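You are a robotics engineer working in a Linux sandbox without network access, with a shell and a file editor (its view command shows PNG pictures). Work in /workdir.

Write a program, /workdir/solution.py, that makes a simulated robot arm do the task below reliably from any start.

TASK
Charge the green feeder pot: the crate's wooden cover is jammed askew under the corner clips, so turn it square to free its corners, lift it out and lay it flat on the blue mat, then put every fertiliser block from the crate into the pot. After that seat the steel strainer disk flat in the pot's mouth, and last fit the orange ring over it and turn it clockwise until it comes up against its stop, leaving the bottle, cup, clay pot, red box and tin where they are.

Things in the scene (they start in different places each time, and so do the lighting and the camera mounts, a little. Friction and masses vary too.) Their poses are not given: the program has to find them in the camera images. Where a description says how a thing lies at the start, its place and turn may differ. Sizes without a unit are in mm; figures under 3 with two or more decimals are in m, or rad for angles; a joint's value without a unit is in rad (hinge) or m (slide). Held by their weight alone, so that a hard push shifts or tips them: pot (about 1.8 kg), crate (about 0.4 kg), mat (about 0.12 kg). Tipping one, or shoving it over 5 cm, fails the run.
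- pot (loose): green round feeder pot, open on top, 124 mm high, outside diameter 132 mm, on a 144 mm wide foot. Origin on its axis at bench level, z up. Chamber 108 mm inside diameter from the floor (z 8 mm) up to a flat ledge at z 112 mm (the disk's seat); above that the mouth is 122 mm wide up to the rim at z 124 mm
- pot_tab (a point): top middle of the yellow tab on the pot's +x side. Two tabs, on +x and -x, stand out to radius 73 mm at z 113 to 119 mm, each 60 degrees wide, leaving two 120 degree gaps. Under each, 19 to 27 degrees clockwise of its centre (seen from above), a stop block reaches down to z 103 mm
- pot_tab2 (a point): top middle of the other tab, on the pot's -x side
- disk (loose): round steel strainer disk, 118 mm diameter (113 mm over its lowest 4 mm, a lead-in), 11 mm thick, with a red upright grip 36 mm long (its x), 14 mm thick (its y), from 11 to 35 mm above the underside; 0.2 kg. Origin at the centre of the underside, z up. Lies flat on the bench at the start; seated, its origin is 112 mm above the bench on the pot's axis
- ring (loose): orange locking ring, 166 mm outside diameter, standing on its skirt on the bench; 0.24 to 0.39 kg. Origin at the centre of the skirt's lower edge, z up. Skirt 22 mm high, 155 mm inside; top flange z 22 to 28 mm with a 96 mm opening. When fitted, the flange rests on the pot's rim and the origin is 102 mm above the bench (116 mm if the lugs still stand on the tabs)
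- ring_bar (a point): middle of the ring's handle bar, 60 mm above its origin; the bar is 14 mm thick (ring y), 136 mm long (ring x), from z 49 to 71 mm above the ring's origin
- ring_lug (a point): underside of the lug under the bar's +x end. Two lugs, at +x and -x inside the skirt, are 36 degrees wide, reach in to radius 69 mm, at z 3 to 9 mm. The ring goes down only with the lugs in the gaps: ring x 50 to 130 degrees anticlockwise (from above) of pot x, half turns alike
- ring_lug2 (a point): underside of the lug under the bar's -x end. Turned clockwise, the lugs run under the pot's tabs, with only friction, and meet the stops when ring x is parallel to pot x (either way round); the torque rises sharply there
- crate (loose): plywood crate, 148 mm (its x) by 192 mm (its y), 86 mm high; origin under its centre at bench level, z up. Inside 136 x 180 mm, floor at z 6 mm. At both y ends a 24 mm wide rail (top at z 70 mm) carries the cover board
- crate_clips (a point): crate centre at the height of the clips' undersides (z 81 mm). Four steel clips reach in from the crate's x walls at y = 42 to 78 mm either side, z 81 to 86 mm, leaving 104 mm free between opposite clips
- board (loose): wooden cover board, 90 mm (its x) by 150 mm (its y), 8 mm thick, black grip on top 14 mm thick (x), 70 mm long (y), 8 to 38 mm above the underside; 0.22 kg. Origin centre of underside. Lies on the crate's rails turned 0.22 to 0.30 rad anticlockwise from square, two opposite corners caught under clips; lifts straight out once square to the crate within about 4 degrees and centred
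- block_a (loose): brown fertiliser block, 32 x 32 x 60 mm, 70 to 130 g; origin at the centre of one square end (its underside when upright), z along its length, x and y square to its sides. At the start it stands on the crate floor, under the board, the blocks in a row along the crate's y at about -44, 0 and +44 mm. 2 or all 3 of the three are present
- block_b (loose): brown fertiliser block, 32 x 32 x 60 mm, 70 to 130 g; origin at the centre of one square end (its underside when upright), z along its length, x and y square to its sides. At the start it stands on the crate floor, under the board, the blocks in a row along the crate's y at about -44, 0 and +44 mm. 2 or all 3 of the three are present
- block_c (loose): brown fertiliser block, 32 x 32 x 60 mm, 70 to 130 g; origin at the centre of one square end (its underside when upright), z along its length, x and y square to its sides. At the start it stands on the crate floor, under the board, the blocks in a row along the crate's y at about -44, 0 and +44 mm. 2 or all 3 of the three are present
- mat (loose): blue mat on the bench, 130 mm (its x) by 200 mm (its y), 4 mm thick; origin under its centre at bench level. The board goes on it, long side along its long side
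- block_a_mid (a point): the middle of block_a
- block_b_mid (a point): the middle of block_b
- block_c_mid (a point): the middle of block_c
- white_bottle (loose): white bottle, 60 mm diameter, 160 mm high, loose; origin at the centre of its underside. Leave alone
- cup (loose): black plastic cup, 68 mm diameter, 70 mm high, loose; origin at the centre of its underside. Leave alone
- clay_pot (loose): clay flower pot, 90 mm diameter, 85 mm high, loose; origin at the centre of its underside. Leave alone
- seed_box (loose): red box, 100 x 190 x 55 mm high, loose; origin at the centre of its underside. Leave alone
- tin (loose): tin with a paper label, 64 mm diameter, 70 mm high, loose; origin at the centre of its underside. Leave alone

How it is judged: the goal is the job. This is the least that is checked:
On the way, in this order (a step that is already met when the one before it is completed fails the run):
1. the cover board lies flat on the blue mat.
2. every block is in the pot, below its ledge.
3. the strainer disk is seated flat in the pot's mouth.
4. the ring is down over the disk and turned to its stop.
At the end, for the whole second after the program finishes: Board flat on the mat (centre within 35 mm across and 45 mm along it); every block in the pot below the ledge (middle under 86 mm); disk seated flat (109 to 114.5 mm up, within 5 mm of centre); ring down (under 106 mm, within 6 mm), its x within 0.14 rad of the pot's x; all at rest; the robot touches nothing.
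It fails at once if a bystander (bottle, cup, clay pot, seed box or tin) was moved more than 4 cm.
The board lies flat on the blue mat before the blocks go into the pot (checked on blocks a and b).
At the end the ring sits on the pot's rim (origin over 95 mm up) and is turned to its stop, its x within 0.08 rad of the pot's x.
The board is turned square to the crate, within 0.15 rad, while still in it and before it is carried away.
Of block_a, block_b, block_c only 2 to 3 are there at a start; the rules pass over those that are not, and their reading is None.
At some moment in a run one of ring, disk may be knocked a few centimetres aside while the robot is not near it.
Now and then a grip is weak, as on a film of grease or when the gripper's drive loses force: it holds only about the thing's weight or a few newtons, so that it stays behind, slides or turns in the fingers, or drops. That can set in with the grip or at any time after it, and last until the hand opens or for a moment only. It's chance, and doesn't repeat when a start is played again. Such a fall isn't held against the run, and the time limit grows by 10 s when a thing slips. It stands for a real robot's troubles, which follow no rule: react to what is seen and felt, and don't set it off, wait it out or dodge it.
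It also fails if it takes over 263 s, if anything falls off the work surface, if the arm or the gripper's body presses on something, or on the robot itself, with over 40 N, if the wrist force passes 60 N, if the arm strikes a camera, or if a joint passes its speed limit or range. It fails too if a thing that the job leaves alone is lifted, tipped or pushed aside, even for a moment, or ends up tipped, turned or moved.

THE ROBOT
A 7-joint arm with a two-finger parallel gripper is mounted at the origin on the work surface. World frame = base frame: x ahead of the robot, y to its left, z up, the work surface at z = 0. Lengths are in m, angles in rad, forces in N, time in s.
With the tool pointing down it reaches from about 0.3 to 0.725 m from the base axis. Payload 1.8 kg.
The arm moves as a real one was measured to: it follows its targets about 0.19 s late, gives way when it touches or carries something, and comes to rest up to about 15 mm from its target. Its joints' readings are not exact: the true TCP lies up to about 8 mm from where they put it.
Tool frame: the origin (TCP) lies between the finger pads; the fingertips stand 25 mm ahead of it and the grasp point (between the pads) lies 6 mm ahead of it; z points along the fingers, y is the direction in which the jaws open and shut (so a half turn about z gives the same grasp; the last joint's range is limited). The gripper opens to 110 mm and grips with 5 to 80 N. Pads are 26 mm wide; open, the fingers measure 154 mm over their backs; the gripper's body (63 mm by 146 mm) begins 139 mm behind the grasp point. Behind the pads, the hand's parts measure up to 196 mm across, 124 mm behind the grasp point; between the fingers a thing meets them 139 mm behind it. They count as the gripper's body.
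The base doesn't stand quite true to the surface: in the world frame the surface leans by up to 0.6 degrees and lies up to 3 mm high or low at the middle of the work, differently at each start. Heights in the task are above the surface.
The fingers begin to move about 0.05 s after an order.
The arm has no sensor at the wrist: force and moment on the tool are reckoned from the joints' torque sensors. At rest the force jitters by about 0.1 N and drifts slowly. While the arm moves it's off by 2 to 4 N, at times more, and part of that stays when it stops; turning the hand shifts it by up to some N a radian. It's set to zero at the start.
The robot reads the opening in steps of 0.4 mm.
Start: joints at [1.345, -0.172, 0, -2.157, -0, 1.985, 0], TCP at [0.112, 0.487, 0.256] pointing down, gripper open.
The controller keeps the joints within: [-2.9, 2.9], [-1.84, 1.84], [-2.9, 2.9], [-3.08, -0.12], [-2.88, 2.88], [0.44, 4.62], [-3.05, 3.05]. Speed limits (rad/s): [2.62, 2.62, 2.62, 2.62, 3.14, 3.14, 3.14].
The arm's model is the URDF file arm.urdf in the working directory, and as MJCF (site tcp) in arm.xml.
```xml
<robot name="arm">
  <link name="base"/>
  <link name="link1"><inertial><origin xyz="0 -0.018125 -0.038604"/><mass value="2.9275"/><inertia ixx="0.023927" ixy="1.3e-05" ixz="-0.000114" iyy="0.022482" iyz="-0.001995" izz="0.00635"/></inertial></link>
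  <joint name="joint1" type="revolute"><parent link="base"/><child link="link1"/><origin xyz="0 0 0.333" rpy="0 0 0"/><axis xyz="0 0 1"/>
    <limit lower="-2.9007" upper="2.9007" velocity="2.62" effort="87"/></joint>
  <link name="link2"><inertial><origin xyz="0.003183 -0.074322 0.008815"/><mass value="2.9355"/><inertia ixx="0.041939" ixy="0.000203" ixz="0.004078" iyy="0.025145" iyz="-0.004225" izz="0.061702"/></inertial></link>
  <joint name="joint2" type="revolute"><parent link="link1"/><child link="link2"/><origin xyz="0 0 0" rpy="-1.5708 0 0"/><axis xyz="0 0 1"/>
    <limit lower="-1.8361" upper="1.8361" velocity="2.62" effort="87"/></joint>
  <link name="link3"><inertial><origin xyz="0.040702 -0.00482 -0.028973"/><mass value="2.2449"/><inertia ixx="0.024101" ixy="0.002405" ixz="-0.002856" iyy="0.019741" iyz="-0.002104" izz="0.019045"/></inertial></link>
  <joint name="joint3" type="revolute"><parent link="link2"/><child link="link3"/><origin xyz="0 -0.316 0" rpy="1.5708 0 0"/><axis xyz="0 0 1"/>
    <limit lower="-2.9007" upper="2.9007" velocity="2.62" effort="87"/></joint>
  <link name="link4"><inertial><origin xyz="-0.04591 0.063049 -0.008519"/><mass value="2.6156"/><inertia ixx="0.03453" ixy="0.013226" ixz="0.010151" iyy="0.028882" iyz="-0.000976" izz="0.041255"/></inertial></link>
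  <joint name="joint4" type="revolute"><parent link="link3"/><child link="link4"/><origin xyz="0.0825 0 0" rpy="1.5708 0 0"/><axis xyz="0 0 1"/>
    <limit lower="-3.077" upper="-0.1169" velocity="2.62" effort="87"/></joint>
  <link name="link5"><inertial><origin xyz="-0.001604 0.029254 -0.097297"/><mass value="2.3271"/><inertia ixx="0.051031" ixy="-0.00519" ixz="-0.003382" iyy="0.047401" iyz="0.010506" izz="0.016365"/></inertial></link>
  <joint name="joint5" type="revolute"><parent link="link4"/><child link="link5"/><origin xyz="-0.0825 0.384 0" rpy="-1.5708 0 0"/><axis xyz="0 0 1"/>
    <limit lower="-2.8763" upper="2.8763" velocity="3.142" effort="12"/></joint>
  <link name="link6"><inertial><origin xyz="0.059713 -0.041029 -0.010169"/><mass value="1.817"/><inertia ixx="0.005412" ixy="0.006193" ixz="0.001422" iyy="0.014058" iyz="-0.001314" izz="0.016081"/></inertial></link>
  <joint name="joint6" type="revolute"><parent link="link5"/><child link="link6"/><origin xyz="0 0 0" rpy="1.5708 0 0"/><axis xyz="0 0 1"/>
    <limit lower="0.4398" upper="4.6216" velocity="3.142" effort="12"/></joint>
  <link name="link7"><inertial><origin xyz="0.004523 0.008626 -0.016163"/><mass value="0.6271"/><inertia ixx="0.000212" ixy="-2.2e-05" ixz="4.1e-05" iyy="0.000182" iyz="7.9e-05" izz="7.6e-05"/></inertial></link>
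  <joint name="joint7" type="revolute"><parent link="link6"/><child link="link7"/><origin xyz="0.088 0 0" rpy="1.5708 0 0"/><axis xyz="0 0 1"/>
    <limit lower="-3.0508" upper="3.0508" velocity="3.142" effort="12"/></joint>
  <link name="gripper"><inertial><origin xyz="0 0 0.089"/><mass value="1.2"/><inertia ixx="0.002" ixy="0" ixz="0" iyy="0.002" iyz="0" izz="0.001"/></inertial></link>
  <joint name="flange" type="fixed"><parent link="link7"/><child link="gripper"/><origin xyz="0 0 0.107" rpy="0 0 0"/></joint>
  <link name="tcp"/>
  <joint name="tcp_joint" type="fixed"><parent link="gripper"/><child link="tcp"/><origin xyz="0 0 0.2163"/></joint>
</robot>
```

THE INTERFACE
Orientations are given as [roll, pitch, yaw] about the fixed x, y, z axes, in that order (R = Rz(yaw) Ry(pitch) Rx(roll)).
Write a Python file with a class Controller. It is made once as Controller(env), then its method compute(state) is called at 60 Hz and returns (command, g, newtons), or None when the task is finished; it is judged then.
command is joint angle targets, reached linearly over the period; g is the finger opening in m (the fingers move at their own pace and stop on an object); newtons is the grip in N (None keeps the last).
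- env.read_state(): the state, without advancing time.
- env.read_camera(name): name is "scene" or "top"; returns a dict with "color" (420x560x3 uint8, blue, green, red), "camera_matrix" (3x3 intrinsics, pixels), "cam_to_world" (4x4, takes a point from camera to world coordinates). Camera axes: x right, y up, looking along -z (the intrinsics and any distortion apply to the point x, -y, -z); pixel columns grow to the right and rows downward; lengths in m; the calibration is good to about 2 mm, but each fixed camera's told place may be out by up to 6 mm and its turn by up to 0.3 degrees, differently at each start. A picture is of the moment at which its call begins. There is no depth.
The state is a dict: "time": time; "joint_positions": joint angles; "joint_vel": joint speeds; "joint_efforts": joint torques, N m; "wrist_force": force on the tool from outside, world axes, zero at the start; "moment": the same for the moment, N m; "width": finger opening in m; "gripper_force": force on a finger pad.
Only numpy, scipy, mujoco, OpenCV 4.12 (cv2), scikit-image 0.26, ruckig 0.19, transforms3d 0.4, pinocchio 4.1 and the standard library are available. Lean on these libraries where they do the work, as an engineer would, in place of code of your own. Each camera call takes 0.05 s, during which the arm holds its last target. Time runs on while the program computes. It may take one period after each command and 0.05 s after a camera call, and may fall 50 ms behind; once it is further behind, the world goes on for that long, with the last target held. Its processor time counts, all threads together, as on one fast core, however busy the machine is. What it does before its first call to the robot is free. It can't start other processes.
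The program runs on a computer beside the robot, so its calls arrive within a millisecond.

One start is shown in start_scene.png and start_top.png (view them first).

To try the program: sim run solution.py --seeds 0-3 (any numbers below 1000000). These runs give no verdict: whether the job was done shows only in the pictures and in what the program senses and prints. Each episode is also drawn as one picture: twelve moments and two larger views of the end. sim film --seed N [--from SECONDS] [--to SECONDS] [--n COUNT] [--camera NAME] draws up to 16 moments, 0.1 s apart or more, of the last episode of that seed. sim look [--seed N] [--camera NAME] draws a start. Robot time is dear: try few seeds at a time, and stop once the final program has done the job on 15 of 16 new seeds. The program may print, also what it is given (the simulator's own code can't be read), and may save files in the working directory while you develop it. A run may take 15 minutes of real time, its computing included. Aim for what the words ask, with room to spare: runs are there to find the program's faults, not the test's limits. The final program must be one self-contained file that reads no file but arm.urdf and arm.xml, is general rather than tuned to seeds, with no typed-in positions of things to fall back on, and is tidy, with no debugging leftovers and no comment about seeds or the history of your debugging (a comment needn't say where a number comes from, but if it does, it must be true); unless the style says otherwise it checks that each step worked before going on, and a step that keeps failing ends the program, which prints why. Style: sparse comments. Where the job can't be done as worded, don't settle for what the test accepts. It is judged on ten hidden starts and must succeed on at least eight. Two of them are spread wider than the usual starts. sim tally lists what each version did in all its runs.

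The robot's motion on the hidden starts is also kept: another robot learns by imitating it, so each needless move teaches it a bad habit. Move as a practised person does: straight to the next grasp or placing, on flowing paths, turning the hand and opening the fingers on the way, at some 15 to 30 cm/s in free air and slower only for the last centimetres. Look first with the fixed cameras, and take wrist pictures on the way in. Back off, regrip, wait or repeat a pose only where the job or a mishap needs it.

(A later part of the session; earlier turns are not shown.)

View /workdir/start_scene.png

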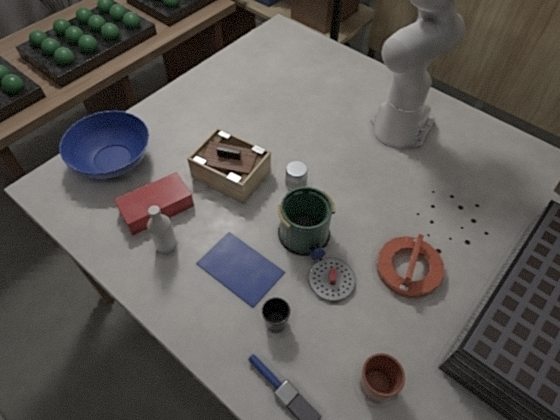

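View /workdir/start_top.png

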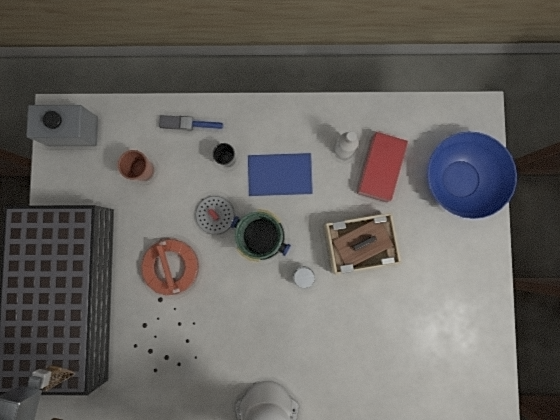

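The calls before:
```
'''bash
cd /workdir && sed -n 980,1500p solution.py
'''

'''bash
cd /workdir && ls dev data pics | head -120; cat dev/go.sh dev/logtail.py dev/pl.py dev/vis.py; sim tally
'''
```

```text
        yield from self.until(lambda: self.arm.time >= end)

    def nearly(self, stroke, seconds):
        yield from self.until(lambda: self.arm.time >= stroke.end - seconds)

    def settle(self):
        yield from self.until(lambda: self.arm.idle)
        end = self.arm.time + .5
        yield from self.until(lambda: np.linalg.norm(self.arm.miss[:2]) < 1.5 * MM or self.arm.time > end)

    def gripping(self, name):
        return abs(self.state['width'] - HOLDS[kind_of(name)].thickness) < 4 * MM

    def pressure(self):
        """Change in the force and moment on the hand over the last half second."""
        loads = np.array(self.loads)
        return loads[-4:].mean(0) - np.median(loads[:18], 0)

    def frame(self, name='body'):
        return self.eye.frames(self.state)[name][0]

    def hand_for(self, T):
        return T @ np.linalg.inv(self.eye.in_hand)

    def effort(self, H, onward=0.0):
        """How much turning it takes to reach hand pose H; more if that, or turning on by `onward`, strains the arm."""
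        target = coordinates(H)
        twist = target[3] - azimuth(H)
        wrist = transform(H, Z * .348)
        span = np.hypot(np.linalg.norm(wrist[:2]) - .088, wrist[2] - .333 + np.array([0, TRANSIT]))
        strained = max(abs(twist), abs(twist + onward)) > WRIST_RANGE or span.min() < .235 or span.max() > .7
        return np.abs(target - self.arm.goal)[3:].sum() + 10 * strained

    def aim(self, H, speed=FAST):
        """Steer the hand to the place and attitude of pose H, leaving its height alone."""
        x, y, _, yaw, pitch, roll = coordinates(H)
        return self.arm.move(speed, x=x, y=y, yaw=yaw, pitch=pitch, roll=roll)

    def rise(self, height=TRANSIT):
        self.arm.move(FAST if height > self.arm.goal[2] else CREEP, z=height)

    def cross(self, H):
        """Set off towards pose H as the rising hand nears its travelling height."""
        yield from self.until(lambda: self.arm.planned()[2] >= self.arm.goal[2] - 45 * MM)
        return self.aim(H)

    def relax(self):
        """Ease the plan to where the hand has come to be."""
        x, y, z, yaw = coordinates(self.frame())[:4]
        self.arm.move(FAST, x=x, y=y, z=z, yaw=yaw)

    def feel_down(self, force):
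        """Let the planned descent run until the hand meets something; tells whether it did."""
        yield from self.until(lambda: self.pressure()[2] > force or self.arm.idle)
        touched = not self.arm.idle
        if touched:
            self.arm.brake()
            self.arm.gains = Arm.YIELDING
            yield from self.wait(.15)
        return touched

    # ---- looking

    def look(self, *cameras):
        views = []
        for name in cameras:
            if self.arm:
                self.ahead = .025
                yield
            state, shot = self.env.read_state(), self.env.read_camera(name)
            views.append(View(shot, self.cameras.get(name, shot['cam_to_world']), state))
        if self.eye:
            self.eye.stage(views[-1].state)
        return views

    def glance(self):
        """A picture on the way that corrects where the hand and its load are."""
        views = yield from self.look('scene')
        view, held = views[-1], self.eye.held
        yield from self.eye.see(view, ['finger0', 'finger1', 'body'])
        if held and not (yield from self.eye.see(view, [held])):
            self.eye.loosen()
            yield from self.eye.see(view, [held])
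        self.eye.stage(view.state)
        return views

    def find(self, name, views, heights=(0.0,)):
        """Best score and level pose for a thing, searching the whole bench."""
        shifts = grid({'mat': 40, 'crate': 28, 'board': 32}.get(name, 12) * MM, 4 * MM)
        best = 0.0, None
        for z in heights:
            for place in patches(self.world, views[0], name, 4, z):
                found = yield from search(self.world, name, spun(pose(*place, z)), views, shifts)
                best = max(best, found, key=lambda f: f[0])
                if best[0] > .62:
                    return best
        return best

    def place_on_bench(self, name, views):
        score, T = yield from self.find(name, views)
        if score < .45:
            raise Failure(f'the {name} is nowhere to be seen')
        T, _ = yield from refine(self.world, name, T, views)
        self.world.put(name, T)

    def confirm(self, name, views, T=None):
        """Whether a thing lies about at pose T, by default where it was; None if it is hidden. Notes any shift."""
        T = self.poses[name] if T is None else T
        if count_marks(sight(self.world, name, T, views, fine=True)) < 35:
            self.world.put(name, T)
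            return None
        seen, share = yield from refine(self.world, name, T, views)
        good = share > (.45 if name == 'pot' else .6) and apart(seen, T) < 12 * MM
        self.world.put(name, seen if good and np.abs(difference(seen, T)[[0, 1, 5]] / (2 * MM, 2 * MM, .08)).max() > 1 else T)
        return bool(good)

    def survey(self):
        world = self.world
        world.data.qpos[:] = self.state['joint_positions']
        top, scene = views = yield from self.look('top', 'scene')
        names = ['pot', 'mat', 'ring', 'disk']
        for name in names:
            yield from self.place_on_bench(name, [top])
        shifts = grid(24 * MM, 3 * MM)
        scores = sum(shift_scores(sight(world, n, self.poses[n], [scene]), self.poses[n], shifts) for n in names)
        told, offset = scene.T, -shifts[scores.argmax()]
        scene.T = pose(*offset) @ told
        yield from self.place_on_bench('crate', views)
        scene.T = told
        base = adjust_cameras(world, views, [*names, 'crate'], offset)
        self.cameras = {'top': top.T, 'scene': scene.T}
        jammed = spun(self.poses['crate'] @ pose(z=RAILS, yaw=.26), .08, .04)
        _, T = yield from search(world, 'board', jammed, views, grid(8 * MM, 2 * MM))
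        T, share = yield from refine(world, 'board', T, views)
        if share < .45:
            raise Failure('the cover board is not to be seen in the crate')
        world.put('board', T)
        self.eye = HandEye(self.kin, world, base)
        self.arm = Arm(self.kin, self.env.read_state(), self.eye.errors)
        yield

    def scan_crate(self, views):
        """Weigh up which slots hold a block, and where; at most one of the three is empty."""
        for view in views:
            self.eye.stage(view.state)
            for name, slot in self.slots.items():
                slot.add(self.world, name, view)
                yield BUSY
            palest = min(self.slots, key=lambda name: self.slots[name].hue, default=None)
            if palest:
                self.empty_slot = palest if self.slots[palest].hue < BLOCK_HUE else None
            for name, slot in self.slots.items():
                self.world.put(name, slot.pose)
            if self.empty_slot:
                self.world.forget(self.empty_slot)

    # ---- picking and placing

    def grasp(self, name):
        """The easiest way to grip a thing where it lies."""
        T, hold = self.poses[name], HOLDS[kind_of(name)]
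        if kind_of(name) != 'block':
            onward = -1.5 if name == 'ring' and T[2, 3] > RAILS else 0.0
            return min((T @ hold.frame @ pose(yaw=turn) for turn in (0, np.pi)), key=lambda H: self.effort(H, onward))
        if tilt_of(T) < np.pi / 4:
            options = [pose(*T[:2, 3], T[2, 3] + hold.frame[2, 3], yaw_of(T) + k * np.pi / 2, lean) @ pose(z=-10 * MM)
                       for k in range(4) for lean in (-LEAN, 0, LEAN)]
        else:
            heading = np.arctan2(T[1, 2], T[0, 2])
            options = [pose(*T[:2, 3], T[2, 3] - 7 * MM, heading + turn) @ pose(along, pitch=lean)
                       for turn in (0, np.pi) for along, lean in ((0, 0), (-.012, -LEAN), (.012, LEAN))]
        return min(options, key=lambda H: self.effort(H) + 6 * ((tilt_of(H) < .1) == (tilt_of(T) < np.pi / 4))
                   - self.world.clearance(H, hold.opening, name, 5 * MM) / MM)

    def pick(self, name, recheck=None):
        """Fly to a thing and grip it. recheck(views) updates its pose on the way and tells if it is still there."""
        hold, H = HOLDS[kind_of(name)], self.grasp(name)
        nearby = apart(H, pose(*self.arm.goal)) < 30 * MM
        self.rise(max(H[2, 3] + 40 * MM, self.arm.goal[2] if nearby else TRANSIT))
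        across = yield from self.cross(H)
        self.opening, self.force = hold.opening, 30
        for lead in (2.6, 1.8):
            if across.end - self.arm.time > lead:
                yield from self.nearly(across, lead)
                yield from self.glance()
        yield from self.nearly(across, 1.0)
        views = yield from self.glance()
        if recheck:
            if not (yield from recheck(views)):
                return False
            H = self.grasp(name)
            if np.linalg.norm(difference(H, pose(*self.arm.goal))[[0, 1, 5]] * (1, 1, .05)) > MM:
                across = max(across, self.aim(H), key=lambda stroke: stroke.end)
        yield from self.nearly(across, .42)
        down = self.arm.move(BRISK, z=H[2, 3] + 12 * MM)
        yield from self.nearly(down, .7)
        views = yield from self.glance()
        if name in ('disk', 'ring') and (yield from self.knocked(name, views)):
            raise Mishap(f'the {name} is not where it was')
        yield from self.nearly(down, .3)
        self.arm.move(.05, z=H[2, 3])
        if (yield from self.feel_down(6)):
            if self.frame()[2, 3] > H[2, 3] + 7 * MM:
                raise Mishap(f'the fingers came down on something at the {kind_of(name)}')
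        else:
            yield from self.settle()
        self.arm.gains, self.opening, self.force = Arm.YIELDING, 0.0, hold.force
        yield from self.wait(.3)
        if not self.gripping(name):
            raise Mishap(f'the fingers missed the {kind_of(name)}')
        self.eye.take(self.state, name, self.poses[name], (3 if kind_of(name) == 'block' else .7) * MM)
        return True

    def lift(self):
        """Raise the held thing until its underside is at travelling height."""
        kind = kind_of(self.eye.held)
        self.arm.gains, self.arm.load = Arm.FIRM, HOLDS[kind].weight
        self.rise(TRANSIT + (40 * MM if kind == 'block' else HOLDS[kind].frame[2, 3]))

    def bring(self, T, above):
        """Carry the held thing to a height `above` pose T, where it is still under way when this returns."""
        across = yield from self.cross(self.hand_for(T))
        yield from self.nearly(across, .85)
        yield from self.glance()
        self.aim(self.hand_for(T))
        yield from self.nearly(across, .4)
        down = self.arm.move(BRISK, z=self.hand_for(T)[2, 3] + above)
        yield from self.nearly(down, .25)

    def set_down(self, T):
        """Lower the held thing on to pose T; returns how far above that it was stopped, None if it met nothing."""
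        self.arm.gains = Arm.FIRM
        self.arm.move(CREEP, z=self.hand_for(T)[2, 3] - 7 * MM)
        yield from self.glance()
        self.aim(self.hand_for(T))
        if not (yield from self.feel_down(3.5)):
            return None
        high = self.frame(self.eye.held)[2, 3] - T[2, 3]
        if abs(high) < 3.5 * MM:
            self.eye.rest(self.state, T)
        return high

    def insert(self, T):
        """Set the held thing down in a close fit; if it catches, back off and feel for the opening."""
        name, toward = self.eye.held, unit((self.cameras['scene'][:3, 3] - T[:3, 3]) * (1, 1, 0))
        for shift in (0 * X, 0 * X, toward, -toward, np.cross(Z, toward), np.cross(toward, Z)):
            high = yield from self.set_down(pose(*shift * 3 * MM) @ T)
            if high is None or high < 3.5 * MM:
                return
            views = yield from self.glance()
            seen, share = yield from refine(self.world, name, T, views)
            if share > .58 and apart(seen, T) < 3 * MM:
                return
            print(f'The {name} caught {high / MM:.0f} mm above its seat')
            self.arm.gains = Arm.FIRM
            yield from self.nearly(self.arm.move(.06, z=self.frame()[2, 3] + 16 * MM), .1)
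            yield from self.confirm('pot', views)
            T = pose(*(self.poses['pot'] - T)[:2, 3]) @ T
        raise Mishap(f'the {name} does not go down')

    def release(self, opening=None):
        name = self.eye.held
        self.world.put(name, self.frame(name))
        self.relax()
        self.eye.held, self.arm.load = None, 0.0
        self.opening, self.force = opening or HOLDS[kind_of(name)].opening, 15
        yield from self.wait(.22)
        self.arm.gains = Arm.FIRM

    def leave(self, name, T, height=TRANSIT):
        """Let go, rise, and check on the way that the thing lies at pose T."""
        yield from self.release()
        self.rise(height)
        yield from self.wait(.2)
        views = yield from self.look('scene')
        if (yield from self.confirm(name, views, T)) is False:
            raise Mishap(f'the {name} does not lie where it was put')
        return views

    # ---- after a mishap

    def recover(self, name, thorough):
        """Stop; unless the thing is still held, open the hand and find it, nearby first."""
        self.arm.brake()
        self.arm.gains = Arm.YIELDING
        yield from self.until(lambda: self.arm.idle)
        yield from self.wait(.1)
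        self.relax()
        if self.eye.held and self.gripping(name):
            yield from self.settle()
            return
        kind, pot, was = kind_of(name), self.poses['pot'], self.poses[name]
        last = self.frame(name) if self.eye.held else was
        self.eye.held, self.arm.load = None, 0.0
        into_pot = kind == 'block' and apart(last, pot) < 36 * MM and last[2, 3] < RIM + 40 * MM
        self.opening, self.force = LOOSE_ON_BLOCK if into_pot else HOLDS[kind].opening, 15
        yield from self.wait(.25)
        self.arm.gains = Arm.FIRM
        if into_pot:
            self.note_in_pot(name, last)
            return
        self.arm.move(BRISK, z=max(self.arm.goal[2], was[2, 3] + HOLDS[kind].frame[2, 3] + 40 * MM))
        yield from self.until(lambda: self.arm.idle)
        if thorough or not (yield from self.find_nearby(name, was, last)):
            yield from self.hunt(name, last)
        if name in self.poses and kind == 'block' and name not in self.strays:
            self.slots.pop(name, None)
            self.strays.append(name)

    def find_nearby(self, name, was, last):
        """Look where the thing lay before, in its seat if it was over that, and on the open bench."""
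        world, views = self.world, (yield from self.glance())
        guesses = [was]
        for seat, owner, height in (('disk', 'pot', SEAT), ('ring', 'pot', RING_DOWN), ('board', 'mat', MAT_TOP)):
            if name == seat and apart(last, self.poses[owner]) < 15 * MM:
                guesses.insert(0, pose(*self.poses[owner][:2, 3], height, yaw_of(last)))
        for guess in guesses:
            _, T = yield from search(world, name, spun(guess, .3, .1), views, grid(6 * MM, 3 * MM))
            T, share = yield from refine(world, name, T, views)
            looks_right = kind_of(name) != 'block' or block_cover(world, name, T, views) > .75
            if share > .7 and apart(T, guess) < (5 if guess is not was else 10) * MM and looks_right:
                world.put(name, T)
                return True
        return name in ('disk', 'ring') and (yield from self.find_on_bench(name, views))

    def find_on_bench(self, name, views):
        score, T = yield from self.find(name, views)
        if score > .55:
            T, share = yield from refine(self.world, name, T, views)
            if share > .72:
                self.world.put(name, T)
                return True
        self.world.stage(name, self.poses[name])
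        return False

    def hunt(self, name, last):
        """Draw the arm aside and search for a thing that has fallen or been knocked away."""
        self.rise(TRANSIT + 40 * MM)
        side = 1 if azimuth(last) < .25 else -1
        for turn in (.75 * side, -.75 * side):
            angle = azimuth(last) + turn
            wrist = np.clip(self.arm.goal[3] - azimuth(pose(*self.arm.goal)), -2, 2)
            yield from self.cross(pose(*polar(.4, angle), 0, angle + wrist))
            yield from self.settle()
            views = yield from self.look('top', 'scene')
            self.world.forget(name)
            for other in ('crate', 'pot', 'mat'):
                yield from self.confirm(other, views)
            for slot in self.slots.values():
                slot.follow(self.poses['crate'])
            finder = self.find_fallen_block if kind_of(name) == 'block' else self.find_fallen
            if (yield from finder(name, views)):
                return
            if name in self.slots and not self.empty_slot:
                del self.slots[name]
                return
        raise Failure(f'the {kind_of(name)} was lost and cannot be found in a pose that can be gripped')

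    def find_fallen(self, name, views):
        """Find the board, disk or ring at whatever height and slant it has come to rest."""
        world, top = self.world, views[0]
        _, T = yield from self.find(name, [top], (0.0, RAILS + 10 * MM, RIM))
        if T is None:
            return False
        ray = (top.eye - T[:3, 3]) / (top.eye - T[:3, 3])[2]
        column = [pose(*ray * (z - T[2, 3])) @ T for z in np.arange(0, .14, .014)]
        _, T = yield from search(world, name, column, views, grid(8 * MM, 4 * MM, X, Y, Z))
        for reach in (.45, .15):
            _, T = yield from search(world, name, turned(T, grid(reach, reach / 3)), views, grid(9 * MM, 3 * MM, X, Y, Z))
            _, T = yield from search(world, name, spun(T, reach * 2, reach / 4), views, grid(4 * MM, 2 * MM, X, Y, Z))
        for _ in range(2):
            T, share = yield from refine(world, name, T, views, FREE)
        if share < .55 or tilt_of(T) > .7:
            return False
        if tilt_of(T) < .04:
            level = min((0, MAT_TOP, RAILS, RING_DOWN, SEAT, RIM), key=lambda z: abs(z - T[2, 3]))
            T = pose(*T[:2, 3], level if abs(level - T[2, 3]) < 2.5 * MM else T[2, 3], yaw_of(T))
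        world.put(name, T)
        return True

    def find_fallen_block(self, name, views):
        """Find a block standing or lying on the bench, in the crate or in the pot."""
        world, top, pot, best = self.world, views[0], self.poses['pot'], (.3, None)
        others = [T for other, T in self.poses.items() if kind_of(other) == 'block']
        for place in patches(world, top, 'block', 14):
            spot = pose(*place)
            if apart(spot, pot) < 60 * MM:
                continue
            floor = max(-world.rays(spot[:3, 3] + Z * 15 * MM, spot[None, :3, 3])[1][0], 0.0)
            for trials in (spun(pose(*place, floor + 30 * MM), np.pi / 4, np.pi / 12),
                           spun(pose(*place, floor + 16 * MM, 0, np.pi / 2), np.pi / 2, np.pi / 12)):
                score, T = yield from search(world, name, trials, views, grid(21 * MM, 3 * MM))
                T, share = yield from refine(world, name, T, views, FLAT / 3)
                score *= share * block_cover(world, name, T, views)
                world.forget(name)
                if score > best[0] and all(apart(T, other) > 25 * MM for other in others):
                    best = score, T
        if best[1] is not None:
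            world.put(name, best[1])
            return True
        inside = grid(50 * MM, 2 * MM)
        inside = inside[np.linalg.norm(inside, axis=1) < 50 * MM] + pot[:3, 3] + Z * 50 * MM
        area = (top.sample('red', top.project(inside)[0]) > .012).sum() * (2 * MM) ** 2
        if name in self.slots or area < (len(self.filled) + .6) * (32 * MM) ** 2:
            return False
        self.note_in_pot(name, pot)
        return True

    # ---- the steps

    def move_cover(self, name):
        crate, mat = self.poses['crate'], self.poses['mat']
        if not self.eye.held:
            off = np.linalg.solve(mat, self.poses[name])
            if (np.abs(off[:3, 3] - Z * MAT_TOP) < (.02, .025, .002)).all() and abs(nearest(yaw_of(off), 0)) < .15:
                return
            yield from self.pick(name)
        board = self.frame(name)
        if apart(board, crate) < 30 * MM and board[2, 3] < RAILS + 11 * MM:
            yield from self.free_cover(name)
        self.lift()
        T = min((pose(*mat[:2, 3], MAT_TOP, yaw_of(mat) + turn) for turn in (0, np.pi)),
                key=lambda T: self.effort(self.hand_for(T)))
        yield from self.bring(T, 14 * MM)
        yield from self.set_down(T)
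        yield from self.leave(name, T)

    def free_cover(self, name):
        """Turn the cover square and centre it, then ease it up between the clips."""
        self.arm.gains = Arm.SLIDING
        for tries in range(4):
            if tries:
                views = yield from self.glance()
                yield from self.confirm('crate', views)
            crate, board = self.poses['crate'], self.frame(name)
            square = pose(*crate[:2, 3], RAILS, nearest(yaw_of(crate), yaw_of(board)))
            off = np.linalg.solve(square, board)
            if tries and abs(off[0, 3]) + .075 * abs(yaw_of(off)) < 4.5 * MM and abs(off[1, 3]) < 8 * MM:
                break
            self.aim(self.hand_for(square), .1)
            self.arm.move(CREEP, z=self.hand_for(square)[2, 3])
            yield from self.settle()
        else:
            raise Mishap('the cover does not come square')
        self.arm.gains, self.arm.load = Arm.FIRM, HOLDS[name].weight
        unloaded, up = np.median(self.loads, 0)[2], self.arm.move(.05, z=self.frame()[2, 3] + 22 * MM)
        yield from self.until(lambda: self.arm.time > up.end - .25 or self.arm.miss[2] > 9 * MM)
        if self.arm.miss[2] > 9 * MM and self.loads[-1][2] < min(unloaded, 0) - 5:
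            raise Mishap('the cover is caught under a clip')

    def move_blocks(self):
        slots = [Slot(self.poses['crate'], y * MM) for y in (-44, 0, 44)]
        for k, slot in enumerate(sorted(slots, key=lambda slot: -apart(slot.centre, self.cameras['scene']))):
            self.slots[f'block{k}'] = slot
            self.world.put(f'block{k}', slot.centre)
        yield from self.scan_crate((yield from self.look('top', 'scene')))
        while self.next_block():
            yield from self.attempt(self.next_block(), self.move_block)
        if len(self.filled) < 2:
            raise Failure('fewer than two blocks were found')

    def next_block(self):
        """Standing blocks go first, so that a lying one comes to rest on them and not under them."""
        names = self.strays + [name for name in self.slots if name != self.empty_slot]
        return min(names, key=lambda name: tilt_of(self.poses[name]) > np.pi / 4, default=None)

    def note_in_pot(self, name, T):
        self.strays.remove(name)
        self.filled.append(T)
        self.world.forget(name)

    def move_block(self, name):
        """Blocks stand in a triangle in the pot; the hand leans inwards so that the fingers clear the ledge."""
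        def recheck(views):
            yield from self.scan_crate(views)
            return name in self.poses

        if not self.eye.held:
            if name != self.next_block() or not (yield from self.pick(name, recheck)):
                return
            if self.slots.pop(name, None):
                self.strays.append(name)
        self.lift()
        if self.slots:
            yield from self.until(lambda: self.arm.planned()[2] > TRANSIT - 40 * MM)
            yield from self.scan_crate((yield from self.look('scene')))
        for T in self.places_in_pot(tilt_of(self.frame(name)) > np.pi / 4):
            yield from self.bring(T, RIM + 35 * MM - T[2, 3])
            down = self.arm.move(.11, z=self.hand_for(T)[2, 3] + 8 * MM)
            self.aim(self.hand_for(T))
            yield from self.until(lambda: self.pressure()[2] > 5 or self.arm.time > down.end - .2)
            self.arm.move(CREEP, z=self.hand_for(T)[2, 3])
            yield from self.feel_down(4.5)
            if self.frame(name)[2, 3] < max(80 * MM, T[2, 3] + 10 * MM):
                yield from self.release(LOOSE_ON_BLOCK)
                self.note_in_pot(name, T)
                self.rise()
                if self.slots:
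                    yield from self.scan_crate((yield from self.look('top', 'scene')))
                return
            self.lift()
        raise Mishap('there is no room for the block in the pot')

    def places_in_pot(self, lying):
        """Poses at which to let go of the held block, the emptiest and easiest first."""
        pot, grip = self.poses['pot'], self.eye.in_hand
        lean = 0.0 if lying else np.arctan2(grip[0, 2], abs(grip[2, 2]))
        pitch = np.arctan2(grip[2, 2], abs(grip[0, 2])) * np.sign(grip[0, 2]) if lying else -lean
        radius, height = (18 * MM, 88 * MM) if lying else (28 * MM, np.interp(abs(lean), (0, LEAN), (82, 52)) * MM)
        options = []
        for angle, turn in product(azimuth(pot) + np.radians([0, 120, 240]), (0, np.pi)):
            if lying or (turn > 0) == (pitch > 0):
                T = pose(yaw=angle + turn, pitch=pitch) @ grip
                T[:3, 3] = *(pot[:2, 3] + polar(radius, angle)), height
                options.append(T)
        return sorted(options, key=lambda T: self.effort(self.hand_for(T))
                      + 20 * any(apart(T, other) < 20 * MM for other in self.filled))[:3]

    def knocked(self, name, views):
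        was = self.poses[name]
        if was[2, 3] > MM or tilt_of(was) > 0.01:
```

```text
data:
fits.pkl
probe.pkl
run_449272.pkl
run_465858.pkl
run_474283.pkl
run_474578.pkl
run_474609.pkl
run_484414.pkl
run_493318.pkl
run_494268.pkl
s0.pkl
s1.pkl
s10.pkl
s11.pkl
s12.pkl
s13.pkl
s14.pkl
s15.pkl
s16.pkl
s17.pkl
s18.pkl
s19.pkl
s2.pkl
s20.pkl
s21.pkl
s22.pkl
s23.pkl
s3.pkl
s4.pkl
s5.pkl
s6.pkl
s7.pkl
s8.pkl
s9.pkl

dev:
a1.py
a2.py
a3.py
a4.py
armsim.py
exp1.py
geo.py
go.sh
ik.py
logtail.py
pl.py
plot.py
probe.py
rect.py
run.py
snap.py
sv.py
t1.py
t10.py
t11.py
t12.py
t2.py
t3.py
t4.py
t5.py
t6.py
t7.py
t8.py
t9.py
tune.py
v1.py
vis.py
z.py

pics:
film_27_0.png
film_28_1.png
film_30_2.png
film_34_3.png
film_34_4.png
film_34_5.png
film_38_6.png
film_38_7.png
film_38_8.png
film_38_9.png
look_1.png
part_0_8.png
#!/bin/bash
cd /workdir; seeds=$1; shift; cat solution.py "$@" dev/logtail.py > dev/run.py; sim run dev/run.py --seeds $seeds

# ---- dev logging
import pickle as _pk, os as _os
_Base=Controller
class Controller(_Base):
    def __init__(s,env):
        super().__init__(env); s.L=[]; s.V=[]
        globals()['print']=lambda *a,_p=__import__('builtins').print:_p(f"[{s.state['time']:.1f}]",*[np.round(x,4) if isinstance(x,(float,np.ndarray)) else x for x in a])
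    def look(s,*c):
        vs=yield from super().look(*c)
        for n,v in zip(c,vs): s.V.append(dict(cam=n,raw=v.raw,K=v.K,T=v.T,state=v.state,poses=dict(s.world.poses),eye=s.eye and (s.eye.x.copy(),s.eye.P.copy(),s.eye.held,s.eye.grip.copy())))
        return vs
    def dump(s):
        key=int(s.V[0]['T'][0,3]*1e6)
        _pk.dump(dict(L=s.L,V=s.V,cams=s.cameras,poses=s.world.poses,eye=s.eye and s.eye.x),open(f'/workdir/data/run_{key}.pkl','wb')); print('log',key)
    def compute(s,st):
        t=time.process_time()
        try: c=super().compute(st)
        except BaseException: s.dump(); raise
        if c is None: s.dump()
        else: s.L.append(dict(st,cmd=c[0],g=c[1],miss=s.arm.miss.copy(),hand=s.frame(),firm=s.arm.gains.mean()/300,cpu=time.process_time()-t,x=s.eye.x.copy(),plan=s.arm.planned()))
        return c
_see=HandEye.see
def _see2(self,view,names):
    a=self.frames(view.state)[names[0]][0]; r=yield from _see(self,view,names); b=self.frames(view.state)[names[0]][0]
    if VERBOSE: print('  see',names[0],r,(difference(b,a)*1000).round(1))
    return r
HandEye.see=_see2
VERBOSE=False

def _wrap(cls,n,fmt):
    f=getattr(cls,n)
    def g(self,*a,**k):
        r=yield from f(self,*a,**k); m=fmt(self,a,r)
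        if m is not None: print(' ',n,*m)
        return r
    setattr(cls,n,g)
_wrap(_Base,'set_down',lambda s,a,r:(s.eye.held,r,'off',np.round((s.frame(s.eye.held)-a[0])[:2,3]*1000,1)))
_wrap(_Base,'pick',lambda s,a,r:(a[0],r,s.state['width'],np.round(s.eye.in_hand[:3,3]*1000,1)))
_wrap(_Base,'confirm',lambda s,a,r:None if r else (a[0],r))
_wrap(_Base,'feel_down',lambda s,a,r:(a[0],s.frame()[2,3]) if r and a[0]>4 else None)
_wrap(_Base,'scan_crate',lambda s,a,r:[f'{n[-1]}:{q.hue:.3f}/{len(q.hues)}{np.round(np.linalg.solve(q.centre,q.pose)[:2,3]*1000)}' for n,q in s.slots.items()] or None)
_wrap(_Base,'turn_ring',lambda s,a,r:(s.left_to_turn(s.frame('ring')),))
_wrap(HandEye,'see',lambda s,a,r:None if r else (a[1][0],r))
_wrap(_Base,'release',lambda s,a,r:('block in-hand fix',np.round(s.eye.x[16:]*1000,1)) if a else None)
for _n in('find_nearby','find_fallen','find_fallen_block','find_on_bench'): _wrap(_Base,_n,lambda s,a,r:(a[0],r,*((np.round(s.poses[a[0]][:3,3],3),'tilt',tilt_of(s.poses[a[0]])) if r and a[0] in s.poses else ())))
from vis import *; from plot import plot
R=pickle.load(open(f'data/run_{sys.argv[1]}.pkl','rb')); L=R['L']
if len(sys.argv)>2: L=[l for l in L if float(sys.argv[2])<=l['time']<=float(sys.argv[3])]
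g=lambda k:np.array([l[k] for l in L]); t=g('time'); H=g('hand')
plot('/tmp/pl.png',t,[('z',H[:,2,3]),('vel',np.gradient(H[:,:3,3],t,axis=0)),('yaw',np.c_[np.unwrap([yaw_of(h) for h in H]),g('plan')[:,3]]),('miss',g('miss')[:,:3]*1000),('rmiss',g('miss')[:,3:]*1000),('F',g('wrist_force')),('Mz',g('moment')[:,2]),('w',np.c_[g('width'),g('gripper_force')/1000,g('firm')*.01]),('cpu',np.minimum(g('cpu'),.1))],H=150)
import sys,pickle,time; sys.path.insert(0,'/workdir')
from solution import *
np.set_printoptions(precision=3,suppress=True,linewidth=200)
def overlay(world,name,T,view,S=90,out=400,sg=None):
    c=np.round(view.project(T[:3,3]+[0,0,{'pot':.06,'crate':.04,'ring':.03,'finger0':.05}.get(name,0)])[0])+.5; k=out/S
    im=cv2.resize(cv2.convertScaleAbs(cv2.getRectSubPix(view.raw,(S,S),tuple(map(float,c))),alpha=1.3),(out,out),interpolation=cv2.INTER_CUBIC)
    for s,TT in (sg or [(s,T) for s in sight(world,name,T,[view],True)]):
        uv,_=s.pixels(TT); off,w,_=s.offsets(TT,2)
        for p,n,o,ww in zip(uv,s.across,off,w):
            f=lambda p:tuple(np.int32(((p-c)*k+out/2-.5)*16))
            cv2.circle(im,f(p),20,(0,255,0) if ww>.1 else (0,0,255),-1,cv2.LINE_AA,4)
            if ww>.1: cv2.line(im,f(p),f(p+n*o*2),(0,255,255),1,cv2.LINE_AA,4)
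    return im
def tile(fn,ims,n=4):
    ims=ims+[ims[0]*0]*(-len(ims)%n); cv2.imwrite(fn,np.vstack([np.hstack(ims[i:i+n]) for i in range(0,len(ims),n)]))
def go(g):
    try:
        while True: next(g)
    except StopIteration as e: return e.value
def load(key):
    R=pickle.load(open(f'/workdir/data/run_{key}.pkl','rb'))
    for v in R['V']: v['view']=View(dict(color=v['raw'],camera_matrix=v['K']),R['cams'][v['cam']],v['state'])
    return R
def restore(w,v):
    for n in list(w.poses): w.forget(n)
    for n,T in v['poses'].items(): w.put(n,T)
    e=HandEye(KIN,w,np.zeros(6)); e.x,e.P,e.held,e.grip=[a.copy() if hasattr(a,'copy') else a for a in v['eye']]; e.place=e.frames(v['state'])['body'][0][:3,3]; e.stage(v['state']); return e
KIN=Kinematics()
version 1, dev/snap.py: 26 runs, on seeds 0-23; peak wrist force 0 N, highest fall 0 mm, largest shift of a thing to be left alone 0 mm
version 2, dev/probe.py: 1 runs, on seeds 0; peak wrist force 1 N, highest fall 0 mm, largest shift of a thing to be left alone 0 mm
version 3, dev/run.py: 1 runs, on seeds 1; peak wrist force 60 N, highest fall 0 mm, largest shift of a thing to be left alone 0 mm
version 4, dev/run.py: 1 runs, on seeds 2; peak wrist force 0 N, highest fall 0 mm, largest shift of a thing to be left alone 0 mm
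version 5, dev/run.py: 1 runs, on seeds 2; peak wrist force 8 N, highest fall 0 mm, largest shift of a thing to be left alone 0 mm
version 6, dev/run.py: 4 runs, on seeds 3-6; peak wrist force 9 N, highest fall 8 mm, largest shift of a thing to be left alone 0 mm
version 7, dev/run.py: 4 runs, on seeds 6-9; peak wrist force 13 N, highest fall 7 mm, largest shift of a thing to be left alone 0 mm
The program as it stands hasn't run.
```

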